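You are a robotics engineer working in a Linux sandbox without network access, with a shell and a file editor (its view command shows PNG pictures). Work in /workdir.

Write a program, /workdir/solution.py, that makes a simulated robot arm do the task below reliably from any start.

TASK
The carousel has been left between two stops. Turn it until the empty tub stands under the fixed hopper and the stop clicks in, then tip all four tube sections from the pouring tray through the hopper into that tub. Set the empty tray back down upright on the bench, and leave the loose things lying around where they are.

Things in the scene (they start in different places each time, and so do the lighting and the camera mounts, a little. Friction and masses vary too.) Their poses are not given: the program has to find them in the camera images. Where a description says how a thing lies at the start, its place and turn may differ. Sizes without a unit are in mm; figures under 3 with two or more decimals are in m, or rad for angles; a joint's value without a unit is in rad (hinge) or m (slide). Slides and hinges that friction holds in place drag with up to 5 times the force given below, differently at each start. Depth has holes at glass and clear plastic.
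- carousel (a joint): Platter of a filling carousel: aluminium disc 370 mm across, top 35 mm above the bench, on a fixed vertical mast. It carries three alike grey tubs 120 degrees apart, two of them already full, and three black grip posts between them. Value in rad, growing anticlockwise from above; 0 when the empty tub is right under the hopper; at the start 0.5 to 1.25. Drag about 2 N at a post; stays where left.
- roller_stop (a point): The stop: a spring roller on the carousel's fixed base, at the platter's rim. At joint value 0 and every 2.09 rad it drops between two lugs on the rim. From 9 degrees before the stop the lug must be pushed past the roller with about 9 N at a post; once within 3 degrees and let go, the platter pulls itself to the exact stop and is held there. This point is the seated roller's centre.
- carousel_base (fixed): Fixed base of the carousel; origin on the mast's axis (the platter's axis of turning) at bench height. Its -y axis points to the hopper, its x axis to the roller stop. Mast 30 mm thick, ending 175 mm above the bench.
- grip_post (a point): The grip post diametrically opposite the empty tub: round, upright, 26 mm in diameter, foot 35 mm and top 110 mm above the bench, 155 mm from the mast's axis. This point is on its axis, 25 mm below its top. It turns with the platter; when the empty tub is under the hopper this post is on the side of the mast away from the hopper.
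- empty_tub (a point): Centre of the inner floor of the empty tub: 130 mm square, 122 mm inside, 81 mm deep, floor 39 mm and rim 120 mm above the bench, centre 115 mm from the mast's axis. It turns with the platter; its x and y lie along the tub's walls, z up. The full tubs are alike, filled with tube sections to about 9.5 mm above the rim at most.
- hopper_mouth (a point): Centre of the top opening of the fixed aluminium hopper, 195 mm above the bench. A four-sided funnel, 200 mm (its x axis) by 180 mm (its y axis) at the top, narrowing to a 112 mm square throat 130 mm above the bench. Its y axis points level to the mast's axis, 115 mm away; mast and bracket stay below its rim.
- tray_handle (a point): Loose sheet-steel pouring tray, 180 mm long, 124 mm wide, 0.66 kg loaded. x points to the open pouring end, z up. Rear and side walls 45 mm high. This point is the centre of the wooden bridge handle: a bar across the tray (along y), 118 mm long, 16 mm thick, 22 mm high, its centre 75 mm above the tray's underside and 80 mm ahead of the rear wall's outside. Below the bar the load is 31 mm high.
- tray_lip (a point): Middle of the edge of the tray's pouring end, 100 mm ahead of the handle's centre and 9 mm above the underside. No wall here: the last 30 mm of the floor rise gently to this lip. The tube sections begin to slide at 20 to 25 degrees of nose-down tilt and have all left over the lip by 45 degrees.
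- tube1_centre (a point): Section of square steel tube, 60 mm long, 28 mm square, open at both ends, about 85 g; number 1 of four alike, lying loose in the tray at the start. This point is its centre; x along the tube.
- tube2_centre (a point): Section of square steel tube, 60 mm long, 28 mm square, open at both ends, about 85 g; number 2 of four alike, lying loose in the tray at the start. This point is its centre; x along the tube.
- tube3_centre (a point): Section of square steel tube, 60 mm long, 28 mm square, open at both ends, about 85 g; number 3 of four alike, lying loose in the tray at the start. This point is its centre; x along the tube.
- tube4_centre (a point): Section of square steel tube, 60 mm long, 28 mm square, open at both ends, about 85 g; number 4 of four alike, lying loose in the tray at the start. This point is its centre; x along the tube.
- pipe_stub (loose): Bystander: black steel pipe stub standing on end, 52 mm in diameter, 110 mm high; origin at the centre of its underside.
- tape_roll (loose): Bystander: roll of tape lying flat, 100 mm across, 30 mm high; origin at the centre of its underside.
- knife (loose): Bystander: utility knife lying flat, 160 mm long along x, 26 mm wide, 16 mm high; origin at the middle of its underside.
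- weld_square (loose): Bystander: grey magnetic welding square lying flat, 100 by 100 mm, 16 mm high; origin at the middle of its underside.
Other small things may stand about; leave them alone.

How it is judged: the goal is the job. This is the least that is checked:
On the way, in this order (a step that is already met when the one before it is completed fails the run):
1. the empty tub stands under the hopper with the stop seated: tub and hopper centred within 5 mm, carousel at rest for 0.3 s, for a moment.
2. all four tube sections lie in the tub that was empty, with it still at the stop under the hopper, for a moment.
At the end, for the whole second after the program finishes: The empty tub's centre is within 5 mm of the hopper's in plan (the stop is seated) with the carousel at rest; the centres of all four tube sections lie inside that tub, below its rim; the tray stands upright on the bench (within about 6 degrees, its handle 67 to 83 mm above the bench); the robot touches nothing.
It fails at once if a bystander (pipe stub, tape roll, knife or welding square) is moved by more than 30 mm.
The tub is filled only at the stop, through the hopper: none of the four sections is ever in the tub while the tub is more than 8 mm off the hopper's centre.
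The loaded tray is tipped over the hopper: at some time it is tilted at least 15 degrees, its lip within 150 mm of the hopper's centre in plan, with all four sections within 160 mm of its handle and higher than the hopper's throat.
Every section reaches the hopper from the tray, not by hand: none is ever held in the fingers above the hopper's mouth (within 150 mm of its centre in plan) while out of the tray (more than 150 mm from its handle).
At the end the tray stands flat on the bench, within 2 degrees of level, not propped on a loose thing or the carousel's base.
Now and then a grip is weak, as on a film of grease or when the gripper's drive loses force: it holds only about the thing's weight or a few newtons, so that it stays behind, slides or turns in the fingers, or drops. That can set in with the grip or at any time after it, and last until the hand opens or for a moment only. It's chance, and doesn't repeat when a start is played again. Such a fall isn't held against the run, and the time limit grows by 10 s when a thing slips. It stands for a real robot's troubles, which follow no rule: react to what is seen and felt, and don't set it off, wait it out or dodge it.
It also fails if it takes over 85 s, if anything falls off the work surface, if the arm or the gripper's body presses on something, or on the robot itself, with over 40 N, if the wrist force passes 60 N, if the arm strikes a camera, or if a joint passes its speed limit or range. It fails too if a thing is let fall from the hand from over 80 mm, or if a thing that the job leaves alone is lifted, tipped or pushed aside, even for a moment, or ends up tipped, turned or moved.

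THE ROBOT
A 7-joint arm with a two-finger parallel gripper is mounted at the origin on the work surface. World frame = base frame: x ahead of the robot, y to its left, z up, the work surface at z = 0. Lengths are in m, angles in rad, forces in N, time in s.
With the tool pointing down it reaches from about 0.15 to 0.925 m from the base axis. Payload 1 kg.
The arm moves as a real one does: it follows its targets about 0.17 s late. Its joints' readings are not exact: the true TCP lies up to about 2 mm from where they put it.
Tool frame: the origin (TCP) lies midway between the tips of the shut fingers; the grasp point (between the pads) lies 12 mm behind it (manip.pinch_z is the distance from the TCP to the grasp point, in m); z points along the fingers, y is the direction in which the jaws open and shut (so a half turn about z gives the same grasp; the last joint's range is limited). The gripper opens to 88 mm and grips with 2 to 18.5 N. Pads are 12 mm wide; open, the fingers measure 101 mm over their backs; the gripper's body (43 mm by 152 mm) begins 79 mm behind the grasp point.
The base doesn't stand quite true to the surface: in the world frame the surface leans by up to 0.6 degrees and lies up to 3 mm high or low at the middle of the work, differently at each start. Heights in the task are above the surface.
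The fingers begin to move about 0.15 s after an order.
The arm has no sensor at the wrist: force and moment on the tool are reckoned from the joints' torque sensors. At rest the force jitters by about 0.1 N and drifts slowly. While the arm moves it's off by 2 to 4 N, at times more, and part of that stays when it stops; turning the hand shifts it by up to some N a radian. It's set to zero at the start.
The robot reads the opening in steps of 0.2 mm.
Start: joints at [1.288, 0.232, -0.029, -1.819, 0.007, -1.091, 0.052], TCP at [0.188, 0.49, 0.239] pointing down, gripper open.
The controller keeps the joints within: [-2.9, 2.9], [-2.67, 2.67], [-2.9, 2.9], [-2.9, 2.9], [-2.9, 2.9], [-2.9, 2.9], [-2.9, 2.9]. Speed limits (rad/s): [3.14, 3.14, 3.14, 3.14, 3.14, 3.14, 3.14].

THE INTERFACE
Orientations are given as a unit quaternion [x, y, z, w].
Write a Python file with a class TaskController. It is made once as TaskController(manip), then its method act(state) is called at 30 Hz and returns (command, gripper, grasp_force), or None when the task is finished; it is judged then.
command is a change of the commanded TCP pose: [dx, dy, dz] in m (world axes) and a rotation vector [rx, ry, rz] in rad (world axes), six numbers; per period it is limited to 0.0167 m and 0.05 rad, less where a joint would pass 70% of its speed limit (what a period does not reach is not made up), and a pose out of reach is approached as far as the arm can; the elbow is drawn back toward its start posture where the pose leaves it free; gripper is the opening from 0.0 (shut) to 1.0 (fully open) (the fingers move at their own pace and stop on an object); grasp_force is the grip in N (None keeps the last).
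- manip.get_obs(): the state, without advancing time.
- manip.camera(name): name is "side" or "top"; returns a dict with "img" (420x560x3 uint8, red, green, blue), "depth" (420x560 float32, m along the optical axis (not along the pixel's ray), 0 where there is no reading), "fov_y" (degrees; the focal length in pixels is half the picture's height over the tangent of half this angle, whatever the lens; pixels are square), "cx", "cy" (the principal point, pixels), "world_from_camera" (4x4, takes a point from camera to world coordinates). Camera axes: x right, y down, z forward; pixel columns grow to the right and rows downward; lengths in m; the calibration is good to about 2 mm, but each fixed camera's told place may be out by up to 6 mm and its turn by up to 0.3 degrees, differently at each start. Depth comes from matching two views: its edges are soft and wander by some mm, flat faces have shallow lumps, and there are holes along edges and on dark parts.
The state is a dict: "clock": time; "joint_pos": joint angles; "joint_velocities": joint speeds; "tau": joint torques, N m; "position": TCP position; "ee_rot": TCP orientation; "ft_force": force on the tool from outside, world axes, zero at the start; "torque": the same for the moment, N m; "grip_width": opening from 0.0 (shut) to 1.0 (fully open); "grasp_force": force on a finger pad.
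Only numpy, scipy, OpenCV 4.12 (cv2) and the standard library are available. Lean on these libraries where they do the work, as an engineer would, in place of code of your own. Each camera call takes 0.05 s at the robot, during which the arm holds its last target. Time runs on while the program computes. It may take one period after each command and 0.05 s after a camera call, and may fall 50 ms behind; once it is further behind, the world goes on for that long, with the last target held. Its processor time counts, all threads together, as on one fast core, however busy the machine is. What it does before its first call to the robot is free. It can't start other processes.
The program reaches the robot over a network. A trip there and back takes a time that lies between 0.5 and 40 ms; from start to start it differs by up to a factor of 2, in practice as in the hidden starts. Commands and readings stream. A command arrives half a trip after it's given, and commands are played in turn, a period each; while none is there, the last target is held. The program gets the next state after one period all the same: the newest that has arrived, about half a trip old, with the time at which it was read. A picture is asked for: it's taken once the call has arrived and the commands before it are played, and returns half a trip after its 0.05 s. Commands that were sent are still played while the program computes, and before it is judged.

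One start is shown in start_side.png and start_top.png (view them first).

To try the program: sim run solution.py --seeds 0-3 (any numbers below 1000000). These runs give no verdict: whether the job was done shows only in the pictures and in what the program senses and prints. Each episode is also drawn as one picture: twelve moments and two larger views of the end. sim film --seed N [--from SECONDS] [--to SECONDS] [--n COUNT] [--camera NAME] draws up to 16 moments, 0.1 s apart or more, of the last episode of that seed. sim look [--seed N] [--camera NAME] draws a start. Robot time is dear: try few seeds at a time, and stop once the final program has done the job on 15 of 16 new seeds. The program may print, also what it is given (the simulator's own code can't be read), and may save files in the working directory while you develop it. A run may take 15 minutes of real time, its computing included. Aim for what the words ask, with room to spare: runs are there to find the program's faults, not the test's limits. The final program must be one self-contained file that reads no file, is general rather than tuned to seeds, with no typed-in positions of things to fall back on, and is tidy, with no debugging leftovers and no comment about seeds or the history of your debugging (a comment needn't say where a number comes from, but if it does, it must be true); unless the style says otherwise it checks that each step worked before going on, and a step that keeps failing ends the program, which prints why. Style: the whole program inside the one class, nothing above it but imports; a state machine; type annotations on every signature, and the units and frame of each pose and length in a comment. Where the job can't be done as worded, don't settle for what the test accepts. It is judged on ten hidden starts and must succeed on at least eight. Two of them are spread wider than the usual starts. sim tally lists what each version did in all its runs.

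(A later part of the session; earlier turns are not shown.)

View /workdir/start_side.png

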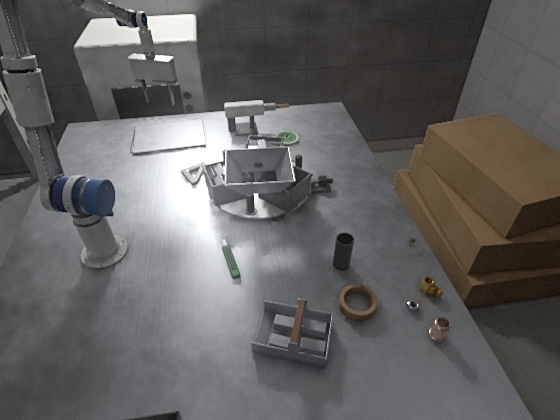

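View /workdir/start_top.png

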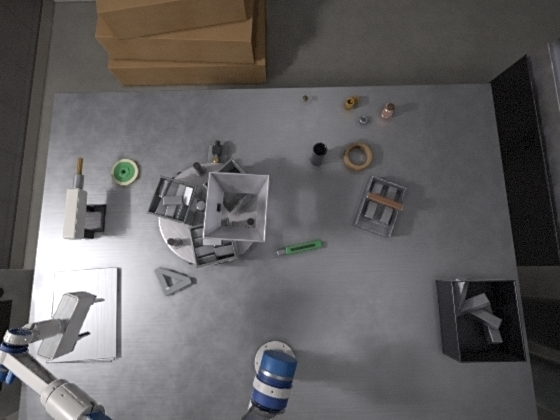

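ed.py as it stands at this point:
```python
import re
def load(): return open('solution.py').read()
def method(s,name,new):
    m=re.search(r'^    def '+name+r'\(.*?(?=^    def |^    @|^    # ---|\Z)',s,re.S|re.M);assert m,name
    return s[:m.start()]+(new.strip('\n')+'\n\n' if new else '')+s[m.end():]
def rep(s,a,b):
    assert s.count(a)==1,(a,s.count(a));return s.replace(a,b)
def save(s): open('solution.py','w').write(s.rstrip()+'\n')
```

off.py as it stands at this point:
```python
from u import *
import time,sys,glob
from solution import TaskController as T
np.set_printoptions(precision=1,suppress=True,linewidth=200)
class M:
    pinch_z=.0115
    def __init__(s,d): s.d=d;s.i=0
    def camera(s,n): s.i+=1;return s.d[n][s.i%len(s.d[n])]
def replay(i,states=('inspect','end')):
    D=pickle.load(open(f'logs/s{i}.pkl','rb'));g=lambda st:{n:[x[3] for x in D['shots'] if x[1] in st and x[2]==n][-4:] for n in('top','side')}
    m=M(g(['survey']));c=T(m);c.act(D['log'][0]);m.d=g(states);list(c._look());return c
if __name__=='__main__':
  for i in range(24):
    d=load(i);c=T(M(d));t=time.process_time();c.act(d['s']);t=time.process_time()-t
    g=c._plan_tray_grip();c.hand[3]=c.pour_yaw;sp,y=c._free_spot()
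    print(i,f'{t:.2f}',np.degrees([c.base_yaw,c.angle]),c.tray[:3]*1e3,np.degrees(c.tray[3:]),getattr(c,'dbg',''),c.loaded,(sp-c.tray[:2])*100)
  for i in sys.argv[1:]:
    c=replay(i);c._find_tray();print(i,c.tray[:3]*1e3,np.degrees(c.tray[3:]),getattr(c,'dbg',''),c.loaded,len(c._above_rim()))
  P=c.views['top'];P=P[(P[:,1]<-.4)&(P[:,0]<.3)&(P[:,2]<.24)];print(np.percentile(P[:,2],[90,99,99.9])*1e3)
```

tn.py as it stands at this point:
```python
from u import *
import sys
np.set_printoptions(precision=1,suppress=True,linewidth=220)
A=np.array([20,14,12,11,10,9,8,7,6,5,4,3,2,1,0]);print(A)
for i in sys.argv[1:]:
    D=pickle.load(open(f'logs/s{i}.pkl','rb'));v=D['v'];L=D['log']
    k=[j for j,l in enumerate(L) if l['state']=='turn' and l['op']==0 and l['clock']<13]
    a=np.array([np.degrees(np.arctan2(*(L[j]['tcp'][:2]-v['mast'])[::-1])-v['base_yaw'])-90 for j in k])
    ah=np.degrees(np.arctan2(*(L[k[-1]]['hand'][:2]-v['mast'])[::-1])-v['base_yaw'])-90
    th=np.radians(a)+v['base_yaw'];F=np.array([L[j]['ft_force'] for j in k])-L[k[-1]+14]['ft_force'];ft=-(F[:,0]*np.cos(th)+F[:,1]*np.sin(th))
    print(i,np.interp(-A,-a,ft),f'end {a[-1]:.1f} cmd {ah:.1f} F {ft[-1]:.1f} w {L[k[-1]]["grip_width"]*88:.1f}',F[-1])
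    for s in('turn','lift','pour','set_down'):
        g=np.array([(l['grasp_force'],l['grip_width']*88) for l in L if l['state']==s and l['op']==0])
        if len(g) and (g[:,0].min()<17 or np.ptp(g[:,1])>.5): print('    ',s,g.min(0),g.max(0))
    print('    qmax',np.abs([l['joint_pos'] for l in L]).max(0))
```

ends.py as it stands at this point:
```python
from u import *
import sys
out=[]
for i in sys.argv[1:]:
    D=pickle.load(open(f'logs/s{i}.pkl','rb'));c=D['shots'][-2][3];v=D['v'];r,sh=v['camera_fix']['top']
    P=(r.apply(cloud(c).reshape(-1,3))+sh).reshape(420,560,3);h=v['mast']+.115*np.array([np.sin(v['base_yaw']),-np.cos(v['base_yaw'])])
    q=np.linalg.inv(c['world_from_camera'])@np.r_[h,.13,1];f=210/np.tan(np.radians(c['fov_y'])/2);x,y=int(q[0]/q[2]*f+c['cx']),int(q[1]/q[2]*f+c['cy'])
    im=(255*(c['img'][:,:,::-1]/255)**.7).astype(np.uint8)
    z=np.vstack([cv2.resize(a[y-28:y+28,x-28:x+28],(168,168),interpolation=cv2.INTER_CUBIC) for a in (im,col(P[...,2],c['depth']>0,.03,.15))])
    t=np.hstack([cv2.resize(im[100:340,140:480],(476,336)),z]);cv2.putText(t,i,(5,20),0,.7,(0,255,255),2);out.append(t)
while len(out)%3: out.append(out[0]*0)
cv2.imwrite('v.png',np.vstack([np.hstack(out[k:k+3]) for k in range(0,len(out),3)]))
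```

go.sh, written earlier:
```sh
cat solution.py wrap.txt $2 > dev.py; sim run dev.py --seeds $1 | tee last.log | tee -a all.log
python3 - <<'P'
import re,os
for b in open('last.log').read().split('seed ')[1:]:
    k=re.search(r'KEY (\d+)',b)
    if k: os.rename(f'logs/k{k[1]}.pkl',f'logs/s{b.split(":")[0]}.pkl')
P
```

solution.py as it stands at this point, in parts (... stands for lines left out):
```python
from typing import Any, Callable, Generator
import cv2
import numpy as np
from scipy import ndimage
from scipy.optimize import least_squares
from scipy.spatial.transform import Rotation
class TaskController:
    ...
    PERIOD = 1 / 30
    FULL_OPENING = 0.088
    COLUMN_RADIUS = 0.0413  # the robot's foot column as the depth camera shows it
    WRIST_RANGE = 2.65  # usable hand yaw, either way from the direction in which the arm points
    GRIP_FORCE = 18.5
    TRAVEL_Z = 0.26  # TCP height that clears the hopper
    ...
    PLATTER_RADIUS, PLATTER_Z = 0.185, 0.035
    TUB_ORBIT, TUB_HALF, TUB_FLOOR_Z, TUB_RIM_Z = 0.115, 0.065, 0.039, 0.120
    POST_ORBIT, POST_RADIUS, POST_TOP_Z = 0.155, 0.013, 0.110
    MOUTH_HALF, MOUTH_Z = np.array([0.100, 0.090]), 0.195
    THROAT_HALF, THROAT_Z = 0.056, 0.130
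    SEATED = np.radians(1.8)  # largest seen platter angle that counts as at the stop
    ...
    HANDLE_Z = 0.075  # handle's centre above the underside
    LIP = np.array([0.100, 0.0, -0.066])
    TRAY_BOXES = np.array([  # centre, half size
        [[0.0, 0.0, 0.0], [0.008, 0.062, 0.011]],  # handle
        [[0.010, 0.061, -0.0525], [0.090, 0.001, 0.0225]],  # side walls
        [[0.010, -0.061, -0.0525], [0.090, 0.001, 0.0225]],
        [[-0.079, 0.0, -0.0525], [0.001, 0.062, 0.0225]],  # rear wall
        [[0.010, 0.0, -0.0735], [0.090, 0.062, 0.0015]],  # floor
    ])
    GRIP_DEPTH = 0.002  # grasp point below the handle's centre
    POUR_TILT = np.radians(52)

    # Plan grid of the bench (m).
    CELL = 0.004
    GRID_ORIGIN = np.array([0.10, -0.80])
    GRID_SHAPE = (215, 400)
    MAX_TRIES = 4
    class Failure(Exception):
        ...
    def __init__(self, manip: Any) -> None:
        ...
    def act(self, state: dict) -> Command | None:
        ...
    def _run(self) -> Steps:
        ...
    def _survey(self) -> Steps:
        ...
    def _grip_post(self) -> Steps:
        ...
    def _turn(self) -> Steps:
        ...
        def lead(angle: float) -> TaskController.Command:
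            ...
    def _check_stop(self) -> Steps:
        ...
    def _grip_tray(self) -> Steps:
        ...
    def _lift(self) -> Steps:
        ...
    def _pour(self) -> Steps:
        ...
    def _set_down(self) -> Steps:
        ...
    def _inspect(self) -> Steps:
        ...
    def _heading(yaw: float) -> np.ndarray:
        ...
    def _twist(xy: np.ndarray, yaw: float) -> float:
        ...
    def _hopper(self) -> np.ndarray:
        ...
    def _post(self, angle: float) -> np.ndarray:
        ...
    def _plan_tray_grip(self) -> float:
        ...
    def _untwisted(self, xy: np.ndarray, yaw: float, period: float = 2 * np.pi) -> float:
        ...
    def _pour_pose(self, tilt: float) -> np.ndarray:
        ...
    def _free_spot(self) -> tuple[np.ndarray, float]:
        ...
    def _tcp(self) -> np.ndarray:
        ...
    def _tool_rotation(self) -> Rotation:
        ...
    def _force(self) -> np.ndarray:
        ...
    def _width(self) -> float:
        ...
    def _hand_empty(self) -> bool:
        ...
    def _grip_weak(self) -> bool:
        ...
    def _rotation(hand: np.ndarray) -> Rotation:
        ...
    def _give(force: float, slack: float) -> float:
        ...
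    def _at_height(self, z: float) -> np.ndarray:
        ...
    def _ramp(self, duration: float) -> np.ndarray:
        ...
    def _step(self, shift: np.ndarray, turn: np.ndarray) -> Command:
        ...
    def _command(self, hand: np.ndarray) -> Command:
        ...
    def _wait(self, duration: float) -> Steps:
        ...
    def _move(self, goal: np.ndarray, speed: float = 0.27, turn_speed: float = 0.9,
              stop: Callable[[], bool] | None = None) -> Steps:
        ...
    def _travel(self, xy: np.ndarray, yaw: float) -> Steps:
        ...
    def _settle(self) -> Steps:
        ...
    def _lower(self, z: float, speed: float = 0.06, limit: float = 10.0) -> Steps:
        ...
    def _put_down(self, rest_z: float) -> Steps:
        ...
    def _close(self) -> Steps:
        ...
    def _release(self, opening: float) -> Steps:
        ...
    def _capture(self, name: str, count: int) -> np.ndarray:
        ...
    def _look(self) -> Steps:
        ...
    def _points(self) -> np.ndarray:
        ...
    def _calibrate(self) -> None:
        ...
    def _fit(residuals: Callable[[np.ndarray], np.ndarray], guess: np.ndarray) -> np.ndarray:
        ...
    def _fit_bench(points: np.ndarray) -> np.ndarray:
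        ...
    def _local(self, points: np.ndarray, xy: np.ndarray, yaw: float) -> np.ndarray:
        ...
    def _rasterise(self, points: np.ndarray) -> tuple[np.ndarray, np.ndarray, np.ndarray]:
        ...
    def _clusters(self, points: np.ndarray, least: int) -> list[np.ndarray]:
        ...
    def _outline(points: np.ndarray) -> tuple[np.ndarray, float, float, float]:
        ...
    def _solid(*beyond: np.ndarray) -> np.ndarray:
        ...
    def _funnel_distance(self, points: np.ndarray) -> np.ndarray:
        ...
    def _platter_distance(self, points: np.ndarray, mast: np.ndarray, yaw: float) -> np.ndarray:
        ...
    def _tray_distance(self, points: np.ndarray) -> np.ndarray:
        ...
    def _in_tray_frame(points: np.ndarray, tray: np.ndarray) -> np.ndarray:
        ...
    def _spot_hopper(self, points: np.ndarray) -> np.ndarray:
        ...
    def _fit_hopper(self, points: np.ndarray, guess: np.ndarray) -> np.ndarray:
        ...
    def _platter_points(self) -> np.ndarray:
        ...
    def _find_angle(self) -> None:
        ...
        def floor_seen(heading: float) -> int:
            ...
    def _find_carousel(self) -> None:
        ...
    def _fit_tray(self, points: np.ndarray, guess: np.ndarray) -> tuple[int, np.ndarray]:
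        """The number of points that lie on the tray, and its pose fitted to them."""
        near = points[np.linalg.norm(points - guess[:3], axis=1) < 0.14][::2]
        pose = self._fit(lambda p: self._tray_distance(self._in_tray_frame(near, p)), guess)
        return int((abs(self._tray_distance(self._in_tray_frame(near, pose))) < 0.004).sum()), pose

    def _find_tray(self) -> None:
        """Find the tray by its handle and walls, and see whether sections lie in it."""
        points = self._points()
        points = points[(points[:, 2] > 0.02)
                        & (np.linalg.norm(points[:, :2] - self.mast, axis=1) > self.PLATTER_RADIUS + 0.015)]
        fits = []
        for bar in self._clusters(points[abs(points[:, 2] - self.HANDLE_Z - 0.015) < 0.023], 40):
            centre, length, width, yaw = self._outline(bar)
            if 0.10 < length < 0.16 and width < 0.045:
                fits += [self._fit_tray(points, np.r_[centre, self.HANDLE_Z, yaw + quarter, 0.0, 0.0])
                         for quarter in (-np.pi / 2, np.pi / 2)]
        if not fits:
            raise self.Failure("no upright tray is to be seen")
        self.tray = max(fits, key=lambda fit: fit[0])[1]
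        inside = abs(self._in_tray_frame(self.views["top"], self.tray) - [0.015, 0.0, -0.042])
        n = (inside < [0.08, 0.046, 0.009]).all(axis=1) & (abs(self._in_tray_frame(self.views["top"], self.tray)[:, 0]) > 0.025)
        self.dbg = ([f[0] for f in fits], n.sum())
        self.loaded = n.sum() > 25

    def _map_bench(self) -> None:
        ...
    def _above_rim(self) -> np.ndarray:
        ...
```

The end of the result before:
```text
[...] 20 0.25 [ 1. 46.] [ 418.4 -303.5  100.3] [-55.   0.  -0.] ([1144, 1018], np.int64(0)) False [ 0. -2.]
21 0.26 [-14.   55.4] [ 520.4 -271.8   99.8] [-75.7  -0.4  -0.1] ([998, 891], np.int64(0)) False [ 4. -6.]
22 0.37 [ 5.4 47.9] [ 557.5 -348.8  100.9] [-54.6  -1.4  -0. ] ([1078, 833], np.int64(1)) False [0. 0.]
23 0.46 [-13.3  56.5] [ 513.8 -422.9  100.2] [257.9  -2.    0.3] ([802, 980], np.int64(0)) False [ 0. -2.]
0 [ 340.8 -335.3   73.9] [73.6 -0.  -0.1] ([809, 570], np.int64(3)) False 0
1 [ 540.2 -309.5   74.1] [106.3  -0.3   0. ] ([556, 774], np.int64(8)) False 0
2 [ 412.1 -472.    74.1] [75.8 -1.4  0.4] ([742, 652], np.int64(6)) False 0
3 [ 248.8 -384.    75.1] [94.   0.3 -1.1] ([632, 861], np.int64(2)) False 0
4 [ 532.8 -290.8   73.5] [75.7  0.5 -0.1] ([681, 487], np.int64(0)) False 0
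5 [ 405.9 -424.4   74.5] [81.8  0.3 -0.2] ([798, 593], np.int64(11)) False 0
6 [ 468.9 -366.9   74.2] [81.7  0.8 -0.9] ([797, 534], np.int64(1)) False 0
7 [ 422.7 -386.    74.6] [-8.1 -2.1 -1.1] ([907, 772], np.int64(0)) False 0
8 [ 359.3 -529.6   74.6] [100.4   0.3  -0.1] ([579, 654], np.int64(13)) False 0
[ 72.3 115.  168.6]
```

```bash
cd /workdir; cat > e2.py <<'E'
from ed import *
s=load()
s=rep(s,"        [[0.010, 0.0, -0.0735], [0.090, 0.062, 0.0015]],  # floor\n","")
s=rep(s,'''        near = points[np.linalg.norm(points - guess[:3], axis=1) < 0.14][::2]
''','''        local = self._in_tray_frame(points, guess)
        load = (abs(local[:, :2]) < [0.066, 0.05]).all(axis=1) & (local[:, 2] < -0.02)
        near = points[(abs(local - [0.0, 0.0, -0.03]) < [0.115, 0.08, 0.06]).all(axis=1) & ~load]
''')
s=rep(s,'''        inside = abs(self._in_tray_frame(self.views["top"], self.tray) - [0.015, 0.0, -0.042])
        n = (inside < [0.08, 0.046, 0.009]).all(axis=1) & (abs(self._in_tray_frame(self.views["top"], self.tray)[:, 0]) > 0.025)
        self.dbg = ([f[0] for f in fits], n.sum())
        self.loaded = n.sum() > 25
''','''        # Sections show as flat tops at their height; the handle's blurred edges are left out.
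        local = self._in_tray_frame(self.views["top"], self.tray)
        tops = (abs(local - [0.016, 0.0, -0.044]) < [0.08, 0.048, 0.006]).all(axis=1)
        self.dbg = ([f[0] for f in fits], int((tops & (abs(local[:, 0]) > 0.025)).sum()), int(tops.sum()))
        self.loaded = (tops & (abs(local[:, 0]) > 0.025)).sum() > 22
''')
save(s)
E
python3 e2.py;OMP_NUM_THREADS=1 python3 off.py 0 1 2 3 4 5 6 7 8
```

```text
0 0.32 [-17.1  63.9] [ 461.2 -213.4   73.9] [198.5  -1.2  -0.1] ([1281, 1546], 280, 383) True [0. 0.]
1 0.25 [16.  41.3] [ 536.  -209.    73.9] [-10.1  -2.6  -1.2] ([1428, 1210], 263, 334) True [0. 0.]
2 0.24 [-14.5  54.9] [ 468.3 -410.4   74.2] [260.4  -2.4  -0.1] ([1196, 1573], 280, 357) True [0. 0.]
3 0.23 [ 3.1 32.3] [ 409.2 -263.1   74.4] [28.1 -0.7 -0.3] ([1608, 1335], 298, 406) True [ 0. -4.]
4 0.24 [-14.6  54.9] [ 391.5 -351.1   74. ] [40.1  0.4  0.2] ([1714, 1383], 316, 425) True [0. 0.]
5 0.33 [-8.8 29. ] [ 466.7 -343.5   74.9] [-76.7  -2.9  -0.2] ([314, 231, 1460, 1084], 247, 302) True [0. 0.]
6 0.37 [-9.  61.9] [ 605.6 -226.3   74.2] [35.4 -0.1 -1.4] ([1499, 1181], 285, 379) True [-2.  0.]
7 0.28 [-9.1 41.3] [ 561.9 -325.    73.9] [241.3  -1.9   0.5] ([1070, 1395], 299, 402) True [-6.  6.]
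8 0.36 [10.1 65.7] [ 479.3 -369.4   74.3] [44.1  0.1 -0.5] ([374, 242, 1740, 1373], 292, 392) True [0. 0.]
9 0.27 [ 9.1 59.9] [ 627.9 -233.3   73.5] [176.8  -3.3   1.1] ([1208, 1493], 245, 344) True [0. 0.]
10 0.25 [-12.   50.4] [ 436.  -247.5   73.8] [-51.7  -1.5  -0.8] ([1489, 1172], 268, 361) True [2. 0.]
11 0.25 [-16.3  35.4] [ 454.9 -277.4   74.1] [149.3  -0.8   0.5] ([1278, 1571], 280, 378) True [-4.  0.]
12 0.26 [-11.2  43.8] [ 541.4 -286.9   73.6] [137.2  -0.9   0.9] ([1231, 1502], 254, 329) True [0. 0.]
13 0.26 [ 8.4 52. ] [ 546.1 -273.9   74.4] [69.9  0.4 -0. ] ([1337, 956], 300, 406) True [0. 0.]
14 0.24 [13.  55.6] [ 559.4 -225.3   74.4] [-87.9  -2.9  -0.6] ([1278, 1004], 280, 369) True [-4. -2.]
15 0.25 [-15.8  53.4] [ 539.5 -295.7   74.7] [260.2  -2.7   1.5] ([976, 1277], 249, 357) True [-6.  4.]
16 0.26 [-5.1 55.1] [ 441.9 -372.    74.3] [229.5  -1.6   0.6] ([1391, 1777], 313, 437) True [0. 0.]
17 0.25 [-4.7 37.9] [ 464.7 -289.    74. ] [121.8  -0.    0.6] ([1183, 1549], 228, 329) True [-10.   0.]
18 0.21 [-14.5  70.2] [ 404.1 -398.    74.6] [-58.   -0.8  -1.2] ([1826, 1410], 261, 330) True [0. 0.]
19 0.21 [-15.  42.] [ 616.  -223.9   74.1] [-84.3  -1.4  -0.4] ([1353, 1030], 265, 356) True [0. 0.]
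20 0.23 [ 1. 46.] [ 417.7 -303.1   74.1] [-54.9  -2.2   0.3] ([1584, 1218], 256, 321) True [ 0. -2.]
21 0.21 [-14.   55.4] [ 520.9 -271.9   73.4] [-75.9  -1.4  -0.1] ([1433, 1066], 256, 326) True [ 2. -6.]
22 0.22 [ 5.4 47.9] [ 560.8 -353.1   74. ] [125.3  -0.5   0.3] ([1336, 1679], 221, 335) True [0. 4.]
23 0.23 [-13.3  56.5] [ 513.8 -425.9   74.1] [78.   1.1 -0.1] ([1625, 1170], 265, 364) True [0. 4.]
0 [ 340.9 -335.2   74. ] [73.7  0.2  0.1] ([1625, 1195], 3, 25) False 0
1 [ 540.1 -309.5   74.1] [106.3  -0.1   0.1] ([1159, 1548], 8, 15) False 0
2 [ 412.1 -472.    74.1] [75.8 -1.4  0.3] ([1485, 1306], 5, 13) False 0
3 [ 249.1 -384.    75. ] [94.   0.3 -0.7] ([1225, 1719], 2, 9) False 0
4 [ 532.7 -290.9   73.8] [75.6  0.5 -0. ] ([1351, 964], 0, 10) False 0
5 [ 405.9 -424.4   74.4] [81.9  0.3 -0.1] ([1592, 1145], 8, 16) False 0
6 [ 468.7 -366.8   74.2] [81.6  1.1 -0.9] ([1585, 1154], 1, 10) False 0
7 [ 422.8 -386.1   74.5] [-8.  -1.6 -0.7] ([1807, 1540], 0, 12) False 0
8 [ 359.4 -529.5   74.6] [100.7   0.6  -0.3] ([1170, 1310], 9, 15) False 0
[ 72.3 115.  168.6]
```

```bash
cd /workdir; bash go.sh 9-20 | grep -v drawn; python3 tn.py $(seq 9 20); python3 ends.py $(seq 9 20)
```

View /workdir/v.png

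```text
seed 9: ran (34.51 s, 0.37 s of it while the program computed)
  peaks (forces smoothed over 0.04 s; joint_speed as a share of its limit): {'wrist_N': 15.15, 'joint_speed': 0.58}
  printed:
    0.0 survey ang 59.9 | 0.7 grip_post ang 59.9 | 6.1 turn ang 59.9 | 9.7 check_stop ang 59.9 | 14.0 grip_tray ang 0.8 | 17.7 lift ang 0.8 | 19.2 pour ang 0.8 | 25.8 set_down ang 0.8 | 29.5 inspect ang 0.8 | tray 0.0739 [0.4 0.8] ([1045, 1382], 4, 18) high 0
    Done.
    32.6 done ang 0.8 | KEY 304899
seed 10: ran (35.9 s, 0.28 s of it while the program computed)
  peaks (forces smoothed over 0.04 s; joint_speed as a share of its limit): {'wrist_N': 22.41, 'joint_speed': 0.67}
  printed:
    0.0 survey ang 50.5 | 0.6 grip_post ang 50.5 | 5.5 turn ang 50.5 | 9.6 check_stop ang 50.5 | 14.9 grip_tray ang 0.0 | 18.6 lift ang 0.0 | 20.1 pour ang 0.0 | 27.7 set_down ang 0.0 | 31.3 inspect ang 0.0 | tray 0.0738 [0.9 0.4] ([1301, 938], 0, 20) high 0
    Done.
    34.0 done ang 0.1 | KEY 44656
seed 11: ran (32.52 s, 0.23 s of it while the program computed)
  peaks (forces smoothed over 0.04 s; joint_speed as a share of its limit): {'wrist_N': 24.42, 'joint_speed': 0.55}
  printed:
    0.0 survey ang 35.2 | 0.7 grip_post ang 35.2 | 5.6 turn ang 35.2 | 9.3 check_stop ang 35.2 | 12.6 grip_tray ang 0.1 | 16.3 lift ang 0.1 | 17.8 pour ang 0.1 | 24.4 set_down ang 0.1 | 28.2 inspect ang 0.1 | tray 0.0739 [ 0.3 -0.2] ([1013, 1390], 0, 13) high 0
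    Done.
    30.8 done ang 0.1 | KEY 466850
seed 12: ran (34.23 s, 0.12 s of it while the program computed)
  peaks (forces smoothed over 0.04 s; joint_speed as a share of its limit): {'wrist_N': 25.61, 'joint_speed': 0.62}
  printed:
    0.0 survey ang 43.9 | 0.6 grip_post ang 43.9 | 5.2 turn ang 43.9 | 9.6 check_stop ang 43.9 | 13.2 grip_tray ang 0.3 | 16.9 lift ang 0.3 | 18.4 pour ang 0.3 | 25.1 set_down ang 0.3 | 29.5 inspect ang 0.3 | tray 0.0744 [ 0.8 -0.3] ([1334, 952], 0, 12) high 0
    Done.
    32.4 done ang 0.1 | KEY 169524
seed 13: ran (33.02 s, 0.28 s of it while the program computed)
  peaks (forces smoothed over 0.04 s; joint_speed as a share of its limit): {'wrist_N': 20.72, 'joint_speed': 0.49}
  printed:
    0.0 survey ang 52.1 | 0.7 grip_post ang 52.1 | 6.2 turn ang 52.1 | 9.7 check_stop ang 52.1 | 13.0 grip_tray ang -0.2 | 16.8 lift ang -0.2 | 18.3 pour ang -0.2 | 24.5 set_down ang -0.2 | 28.3 inspect ang -0.2 | tray 0.0747 [0.3 0.7] ([1051, 1412], 0, 13) high 0
    Done.
    31.2 done ang -0.3 | KEY 570348
seed 14: ran (33.31 s, 0.26 s of it while the program computed)
  peaks (forces smoothed over 0.04 s; joint_speed as a share of its limit): {'wrist_N': 15.09, 'joint_speed': 0.65}
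  printed:
    0.0 survey ang 55.4 | 0.7 grip_post ang 55.4 | 6.0 turn ang 55.4 | 9.9 check_stop ang 55.4 | 12.7 grip_tray ang -0.5 | 16.4 lift ang -0.5 | 17.9 pour ang -0.5 | 25.0 set_down ang -0.5 | 28.8 inspect ang -0.5 | tray 0.0736 [ 0.2 -0. ] ([1447, 1263], 0, 8) high 0
    Done.
    31.5 done ang -0.4 | KEY 509216
seed 15: ran (35.32 s, 0.17 s of it while the program computed)
  peaks (forces smoothed over 0.04 s; joint_speed as a share of its limit): {'wrist_N': 19.87, 'joint_speed': 0.66}
  printed:
    0.0 survey ang 53.4 | 0.6 grip_post ang 53.4 | 5.4 turn ang 53.4 | 9.2 check_stop ang 53.4 | 12.7 grip_tray ang 0.1 | 16.4 lift ang 0.1 | 17.9 pour ang 0.1 | 25.6 set_down ang 0.1 | 30.7 inspect ang 0.1 | tray 0.0744 [ 1.4 -0.7] ([1518, 1283], 3, 17) high 0
    Done.
    33.5 done ang 0.0 | KEY 491232
seed 16: ran (34.97 s, 0.24 s of it while the program computed)
  peaks (forces smoothed over 0.04 s; joint_speed as a share of its limit): {'wrist_N': 18.28, 'joint_speed': 0.68}
  printed:
    0.0 survey ang 55.1 | 0.6 grip_post ang 55.1 | 5.6 turn ang 55.1 | 9.2 check_stop ang 55.1 | 12.8 grip_tray ang -0.1 | 16.5 lift ang -0.1 | 18.0 pour ang -0.1 | 25.5 set_down ang -0.1 | 30.3 inspect ang -0.1 | tray 0.0744 [-0.2 -0.5] ([1857, 1599], 0, 24) high 0
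    Done.
    33.1 done ang -0.1 | KEY 870183
seed 17: ran (31.46 s, 0.28 s of it while the program computed)
  peaks (forces smoothed over 0.04 s; joint_speed as a share of its limit): {'wrist_N': 20.82, 'joint_speed': 0.58}
  printed:
    0.0 survey ang 37.8 | 0.6 grip_post ang 37.8 | 5.7 turn ang 37.8 | 8.9 check_stop ang 37.8 | 12.0 grip_tray ang -0.3 | 15.7 lift ang -0.3 | 17.2 pour ang -0.3 | 23.2 set_down ang -0.3 | 27.2 inspect ang -0.3 | tray 0.0742 [ 0.8 -0.4] ([1427, 1006], 2, 10) high 0
    Done.
    29.5 done ang 0.1 | KEY 518699
seed 18: ran (35.28 s, 0.2 s of it while the program computed)
  peaks (forces smoothed over 0.04 s; joint_speed as a share of its limit): {'wrist_N': 18.28, 'joint_speed': 0.35}
  printed:
    0.0 survey ang 70.1 | 0.6 grip_post ang 70.1 | 6.2 turn ang 70.1 | 10.4 check_stop ang 70.1 | 13.8 grip_tray ang -0.2 | 17.6 lift ang -0.2 | 19.1 pour ang -0.2 | 26.7 set_down ang -0.2 | 30.7 inspect ang -0.2 | tray 0.0747 [-0.   0.2] ([1727, 1262], 2, 5) high 0
    Done.
    33.5 done ang 0.0 | KEY 430043
seed 19: ran (35.57 s, 0.26 s of it while the program computed)
  peaks (forces smoothed over 0.04 s; joint_speed as a share of its limit): {'wrist_N': 24.67, 'joint_speed': 0.62}
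  printed:
    0.0 survey ang 41.9 | 0.7 grip_post ang 41.9 | 5.3 turn ang 41.9 | 9.4 check_stop ang 41.9 | 12.7 grip_tray ang -0.1 | 16.4 lift ang -0.1 | 17.9 pour ang -0.1 | 25.5 set_down ang -0.1 | 30.7 inspect ang -0.1 | tray 0.074 [-1.4 -0.6] ([1430, 1170], 6, 13) high 0
    Done.
    33.7 done ang -0.2 | KEY 520586
seed 20: ran (34.66 s, 0.34 s of it while the program computed)
  peaks (forces smoothed over 0.04 s; joint_speed as a share of its limit): {'wrist_N': 19.52, 'joint_speed': 0.37}
  printed:
    0.0 survey ang 46.1 | 0.7 grip_post ang 46.1 | 6.5 turn ang 46.1 | 10.1 check_stop ang 46.1 | 13.2 grip_tray ang -0.1 | 17.0 lift ang -0.1 | 18.5 pour ang -0.1 | 26.4 set_down ang -0.1 | 30.2 inspect ang -0.1 | tray 0.0734 [-0.1 -0.4] ([1018, 1431], 4, 14) high 0
    Done.
    32.8 done ang 0.1 | KEY 588563
12 run
[20 14 12 11 10  9  8  7  6  5  4  3  2  1  0]
9 [ 2.6  2.   2.8  2.5  4.8 12.7  9.4  7.6  6.   4.5  3.5  1.9  0.3  6.4  6.4] end 1.1 cmd 1.1 F 6.4 w 25.7 [-5.4 -6.4  0.5]
    qmax [1.3 0.7 0.4 2.1 0.8 1.3 2. ]
10 [ 2.8  3.7  3.   3.   3.7  4.4 15.9 12.5 11.  10.3  8.7  7.5  5.8  4.5  4.1] end -0.3 cmd -0.3 F 9.0 w 25.7 [-9.7 -2.3 11.8]
    qmax [1.3 0.6 0.5 2.1 0.7 1.6 2. ]
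11 [ 4.8  3.6  3.8  4.2  4.2  4.   4.8 15.9 13.1 11.8 10.4  9.5  7.6  6.3  4.9] end -0.9 cmd -0.9 F 10.0 w 25.7 [-10.6  -0.3  11.1]
    qmax [1.3 0.6 0.4 2.1 0.6 1.7 1.7]
12 [ 3.5  3.4  1.9  1.5  2.   2.8 17.9 15.3 12.9 11.6 10.3  9.1  7.6  6.   5. ] end -0.5 cmd -0.5 F 8.8 w 25.7 [-9.2 -1.  10.7]
    qmax [1.3 0.6 0.4 2.1 0.6 1.7 1.3]
13 [ 7.5  7.3  6.3  6.   5.7 16.9 14.2 11.9 11.1  9.8  8.8  7.   5.9  5.1 10.3] end 0.9 cmd 0.9 F 10.3 w 25.7 [-9.4 -6.6  5.4]
    qmax [1.3 0.6 0.4 2.1 0.8 1.4 2. ]
14 [ 0.8 -0.7 -0.5 -1.1 -0.5 -0.1  5.7 11.3  8.5  6.6  5.8  4.3  3.2  1.9  1.2] end -0.7 cmd -0.5 F 0.0 w 25.7 [ 1.2 -5.7 -6.6]
    qmax [1.3 0.6 0.4 2.2 0.2 2.1 1.9]
15 [ 3.2  3.7  3.5  3.1  3.3  3.2 14.8 11.7  9.8  7.7  6.9  6.3  5.   2.5  2. ] end -0.2 cmd -0.2 F 7.0 w 25.7 [-7.5 -0.9 11.1]
    qmax [1.3 0.7 0.4 2.1 0.3 2.  1.9]
16 [ 1.8  2.3  2.1  1.7  1.7  2.1 10.8  8.6  7.1  6.   5.2  3.4  2.4  1.3  6.1] end 0.1 cmd 0.2 F 6.1 w 25.7 [-6.3 -1.9  7.8]
    qmax [1.3 0.6 0.5 2.1 0.2 2.1 2.2]
17 [ 4.5  4.7  5.2  4.6  4.8  5.5 16.5 13.9 11.9 10.5  9.1  8.3  6.6  5.1  7.9] end -0.0 cmd -0.0 F 10.8 w 25.7 [-11.   -2.    9.4]
    qmax [1.3 0.6 0.4 2.1 0.8 1.4 1.7]
18 [ 4.9  4.   4.2  4.5  4.6 14.2 11.6 10.3  9.   7.9  6.8  5.3  3.3  3.9  8.6] end 0.8 cmd 0.8 F 8.6 w 25.7 [-9.9 -4.4  4.4]
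    qmax [1.3 0.6 0.4 2.2 0.8 1.5 2.2]
19 [ 2.9  2.2  1.8  2.2  2.3  3.  16.2 13.9 12.  10.6  9.4  7.5  6.3  5.9  4.5] end -0.4 cmd -0.4 F 9.6 w 25.7 [-10.2  -1.   12. ]
    qmax [1.3 0.6 0.4 2.1 0.3 1.9 1.9]
20 [ 3.9  4.   5.3  5.7  5.1  5.3 16.1 13.6 12.  10.9  9.8  8.   6.6  5.3  5.1] end -0.3 cmd -0.3 F 10.7 w 25.7 [-10.6  -0.3   4.3]
    qmax [1.3 0.5 0.4 2.1 0.9 1.4 2. ]
```

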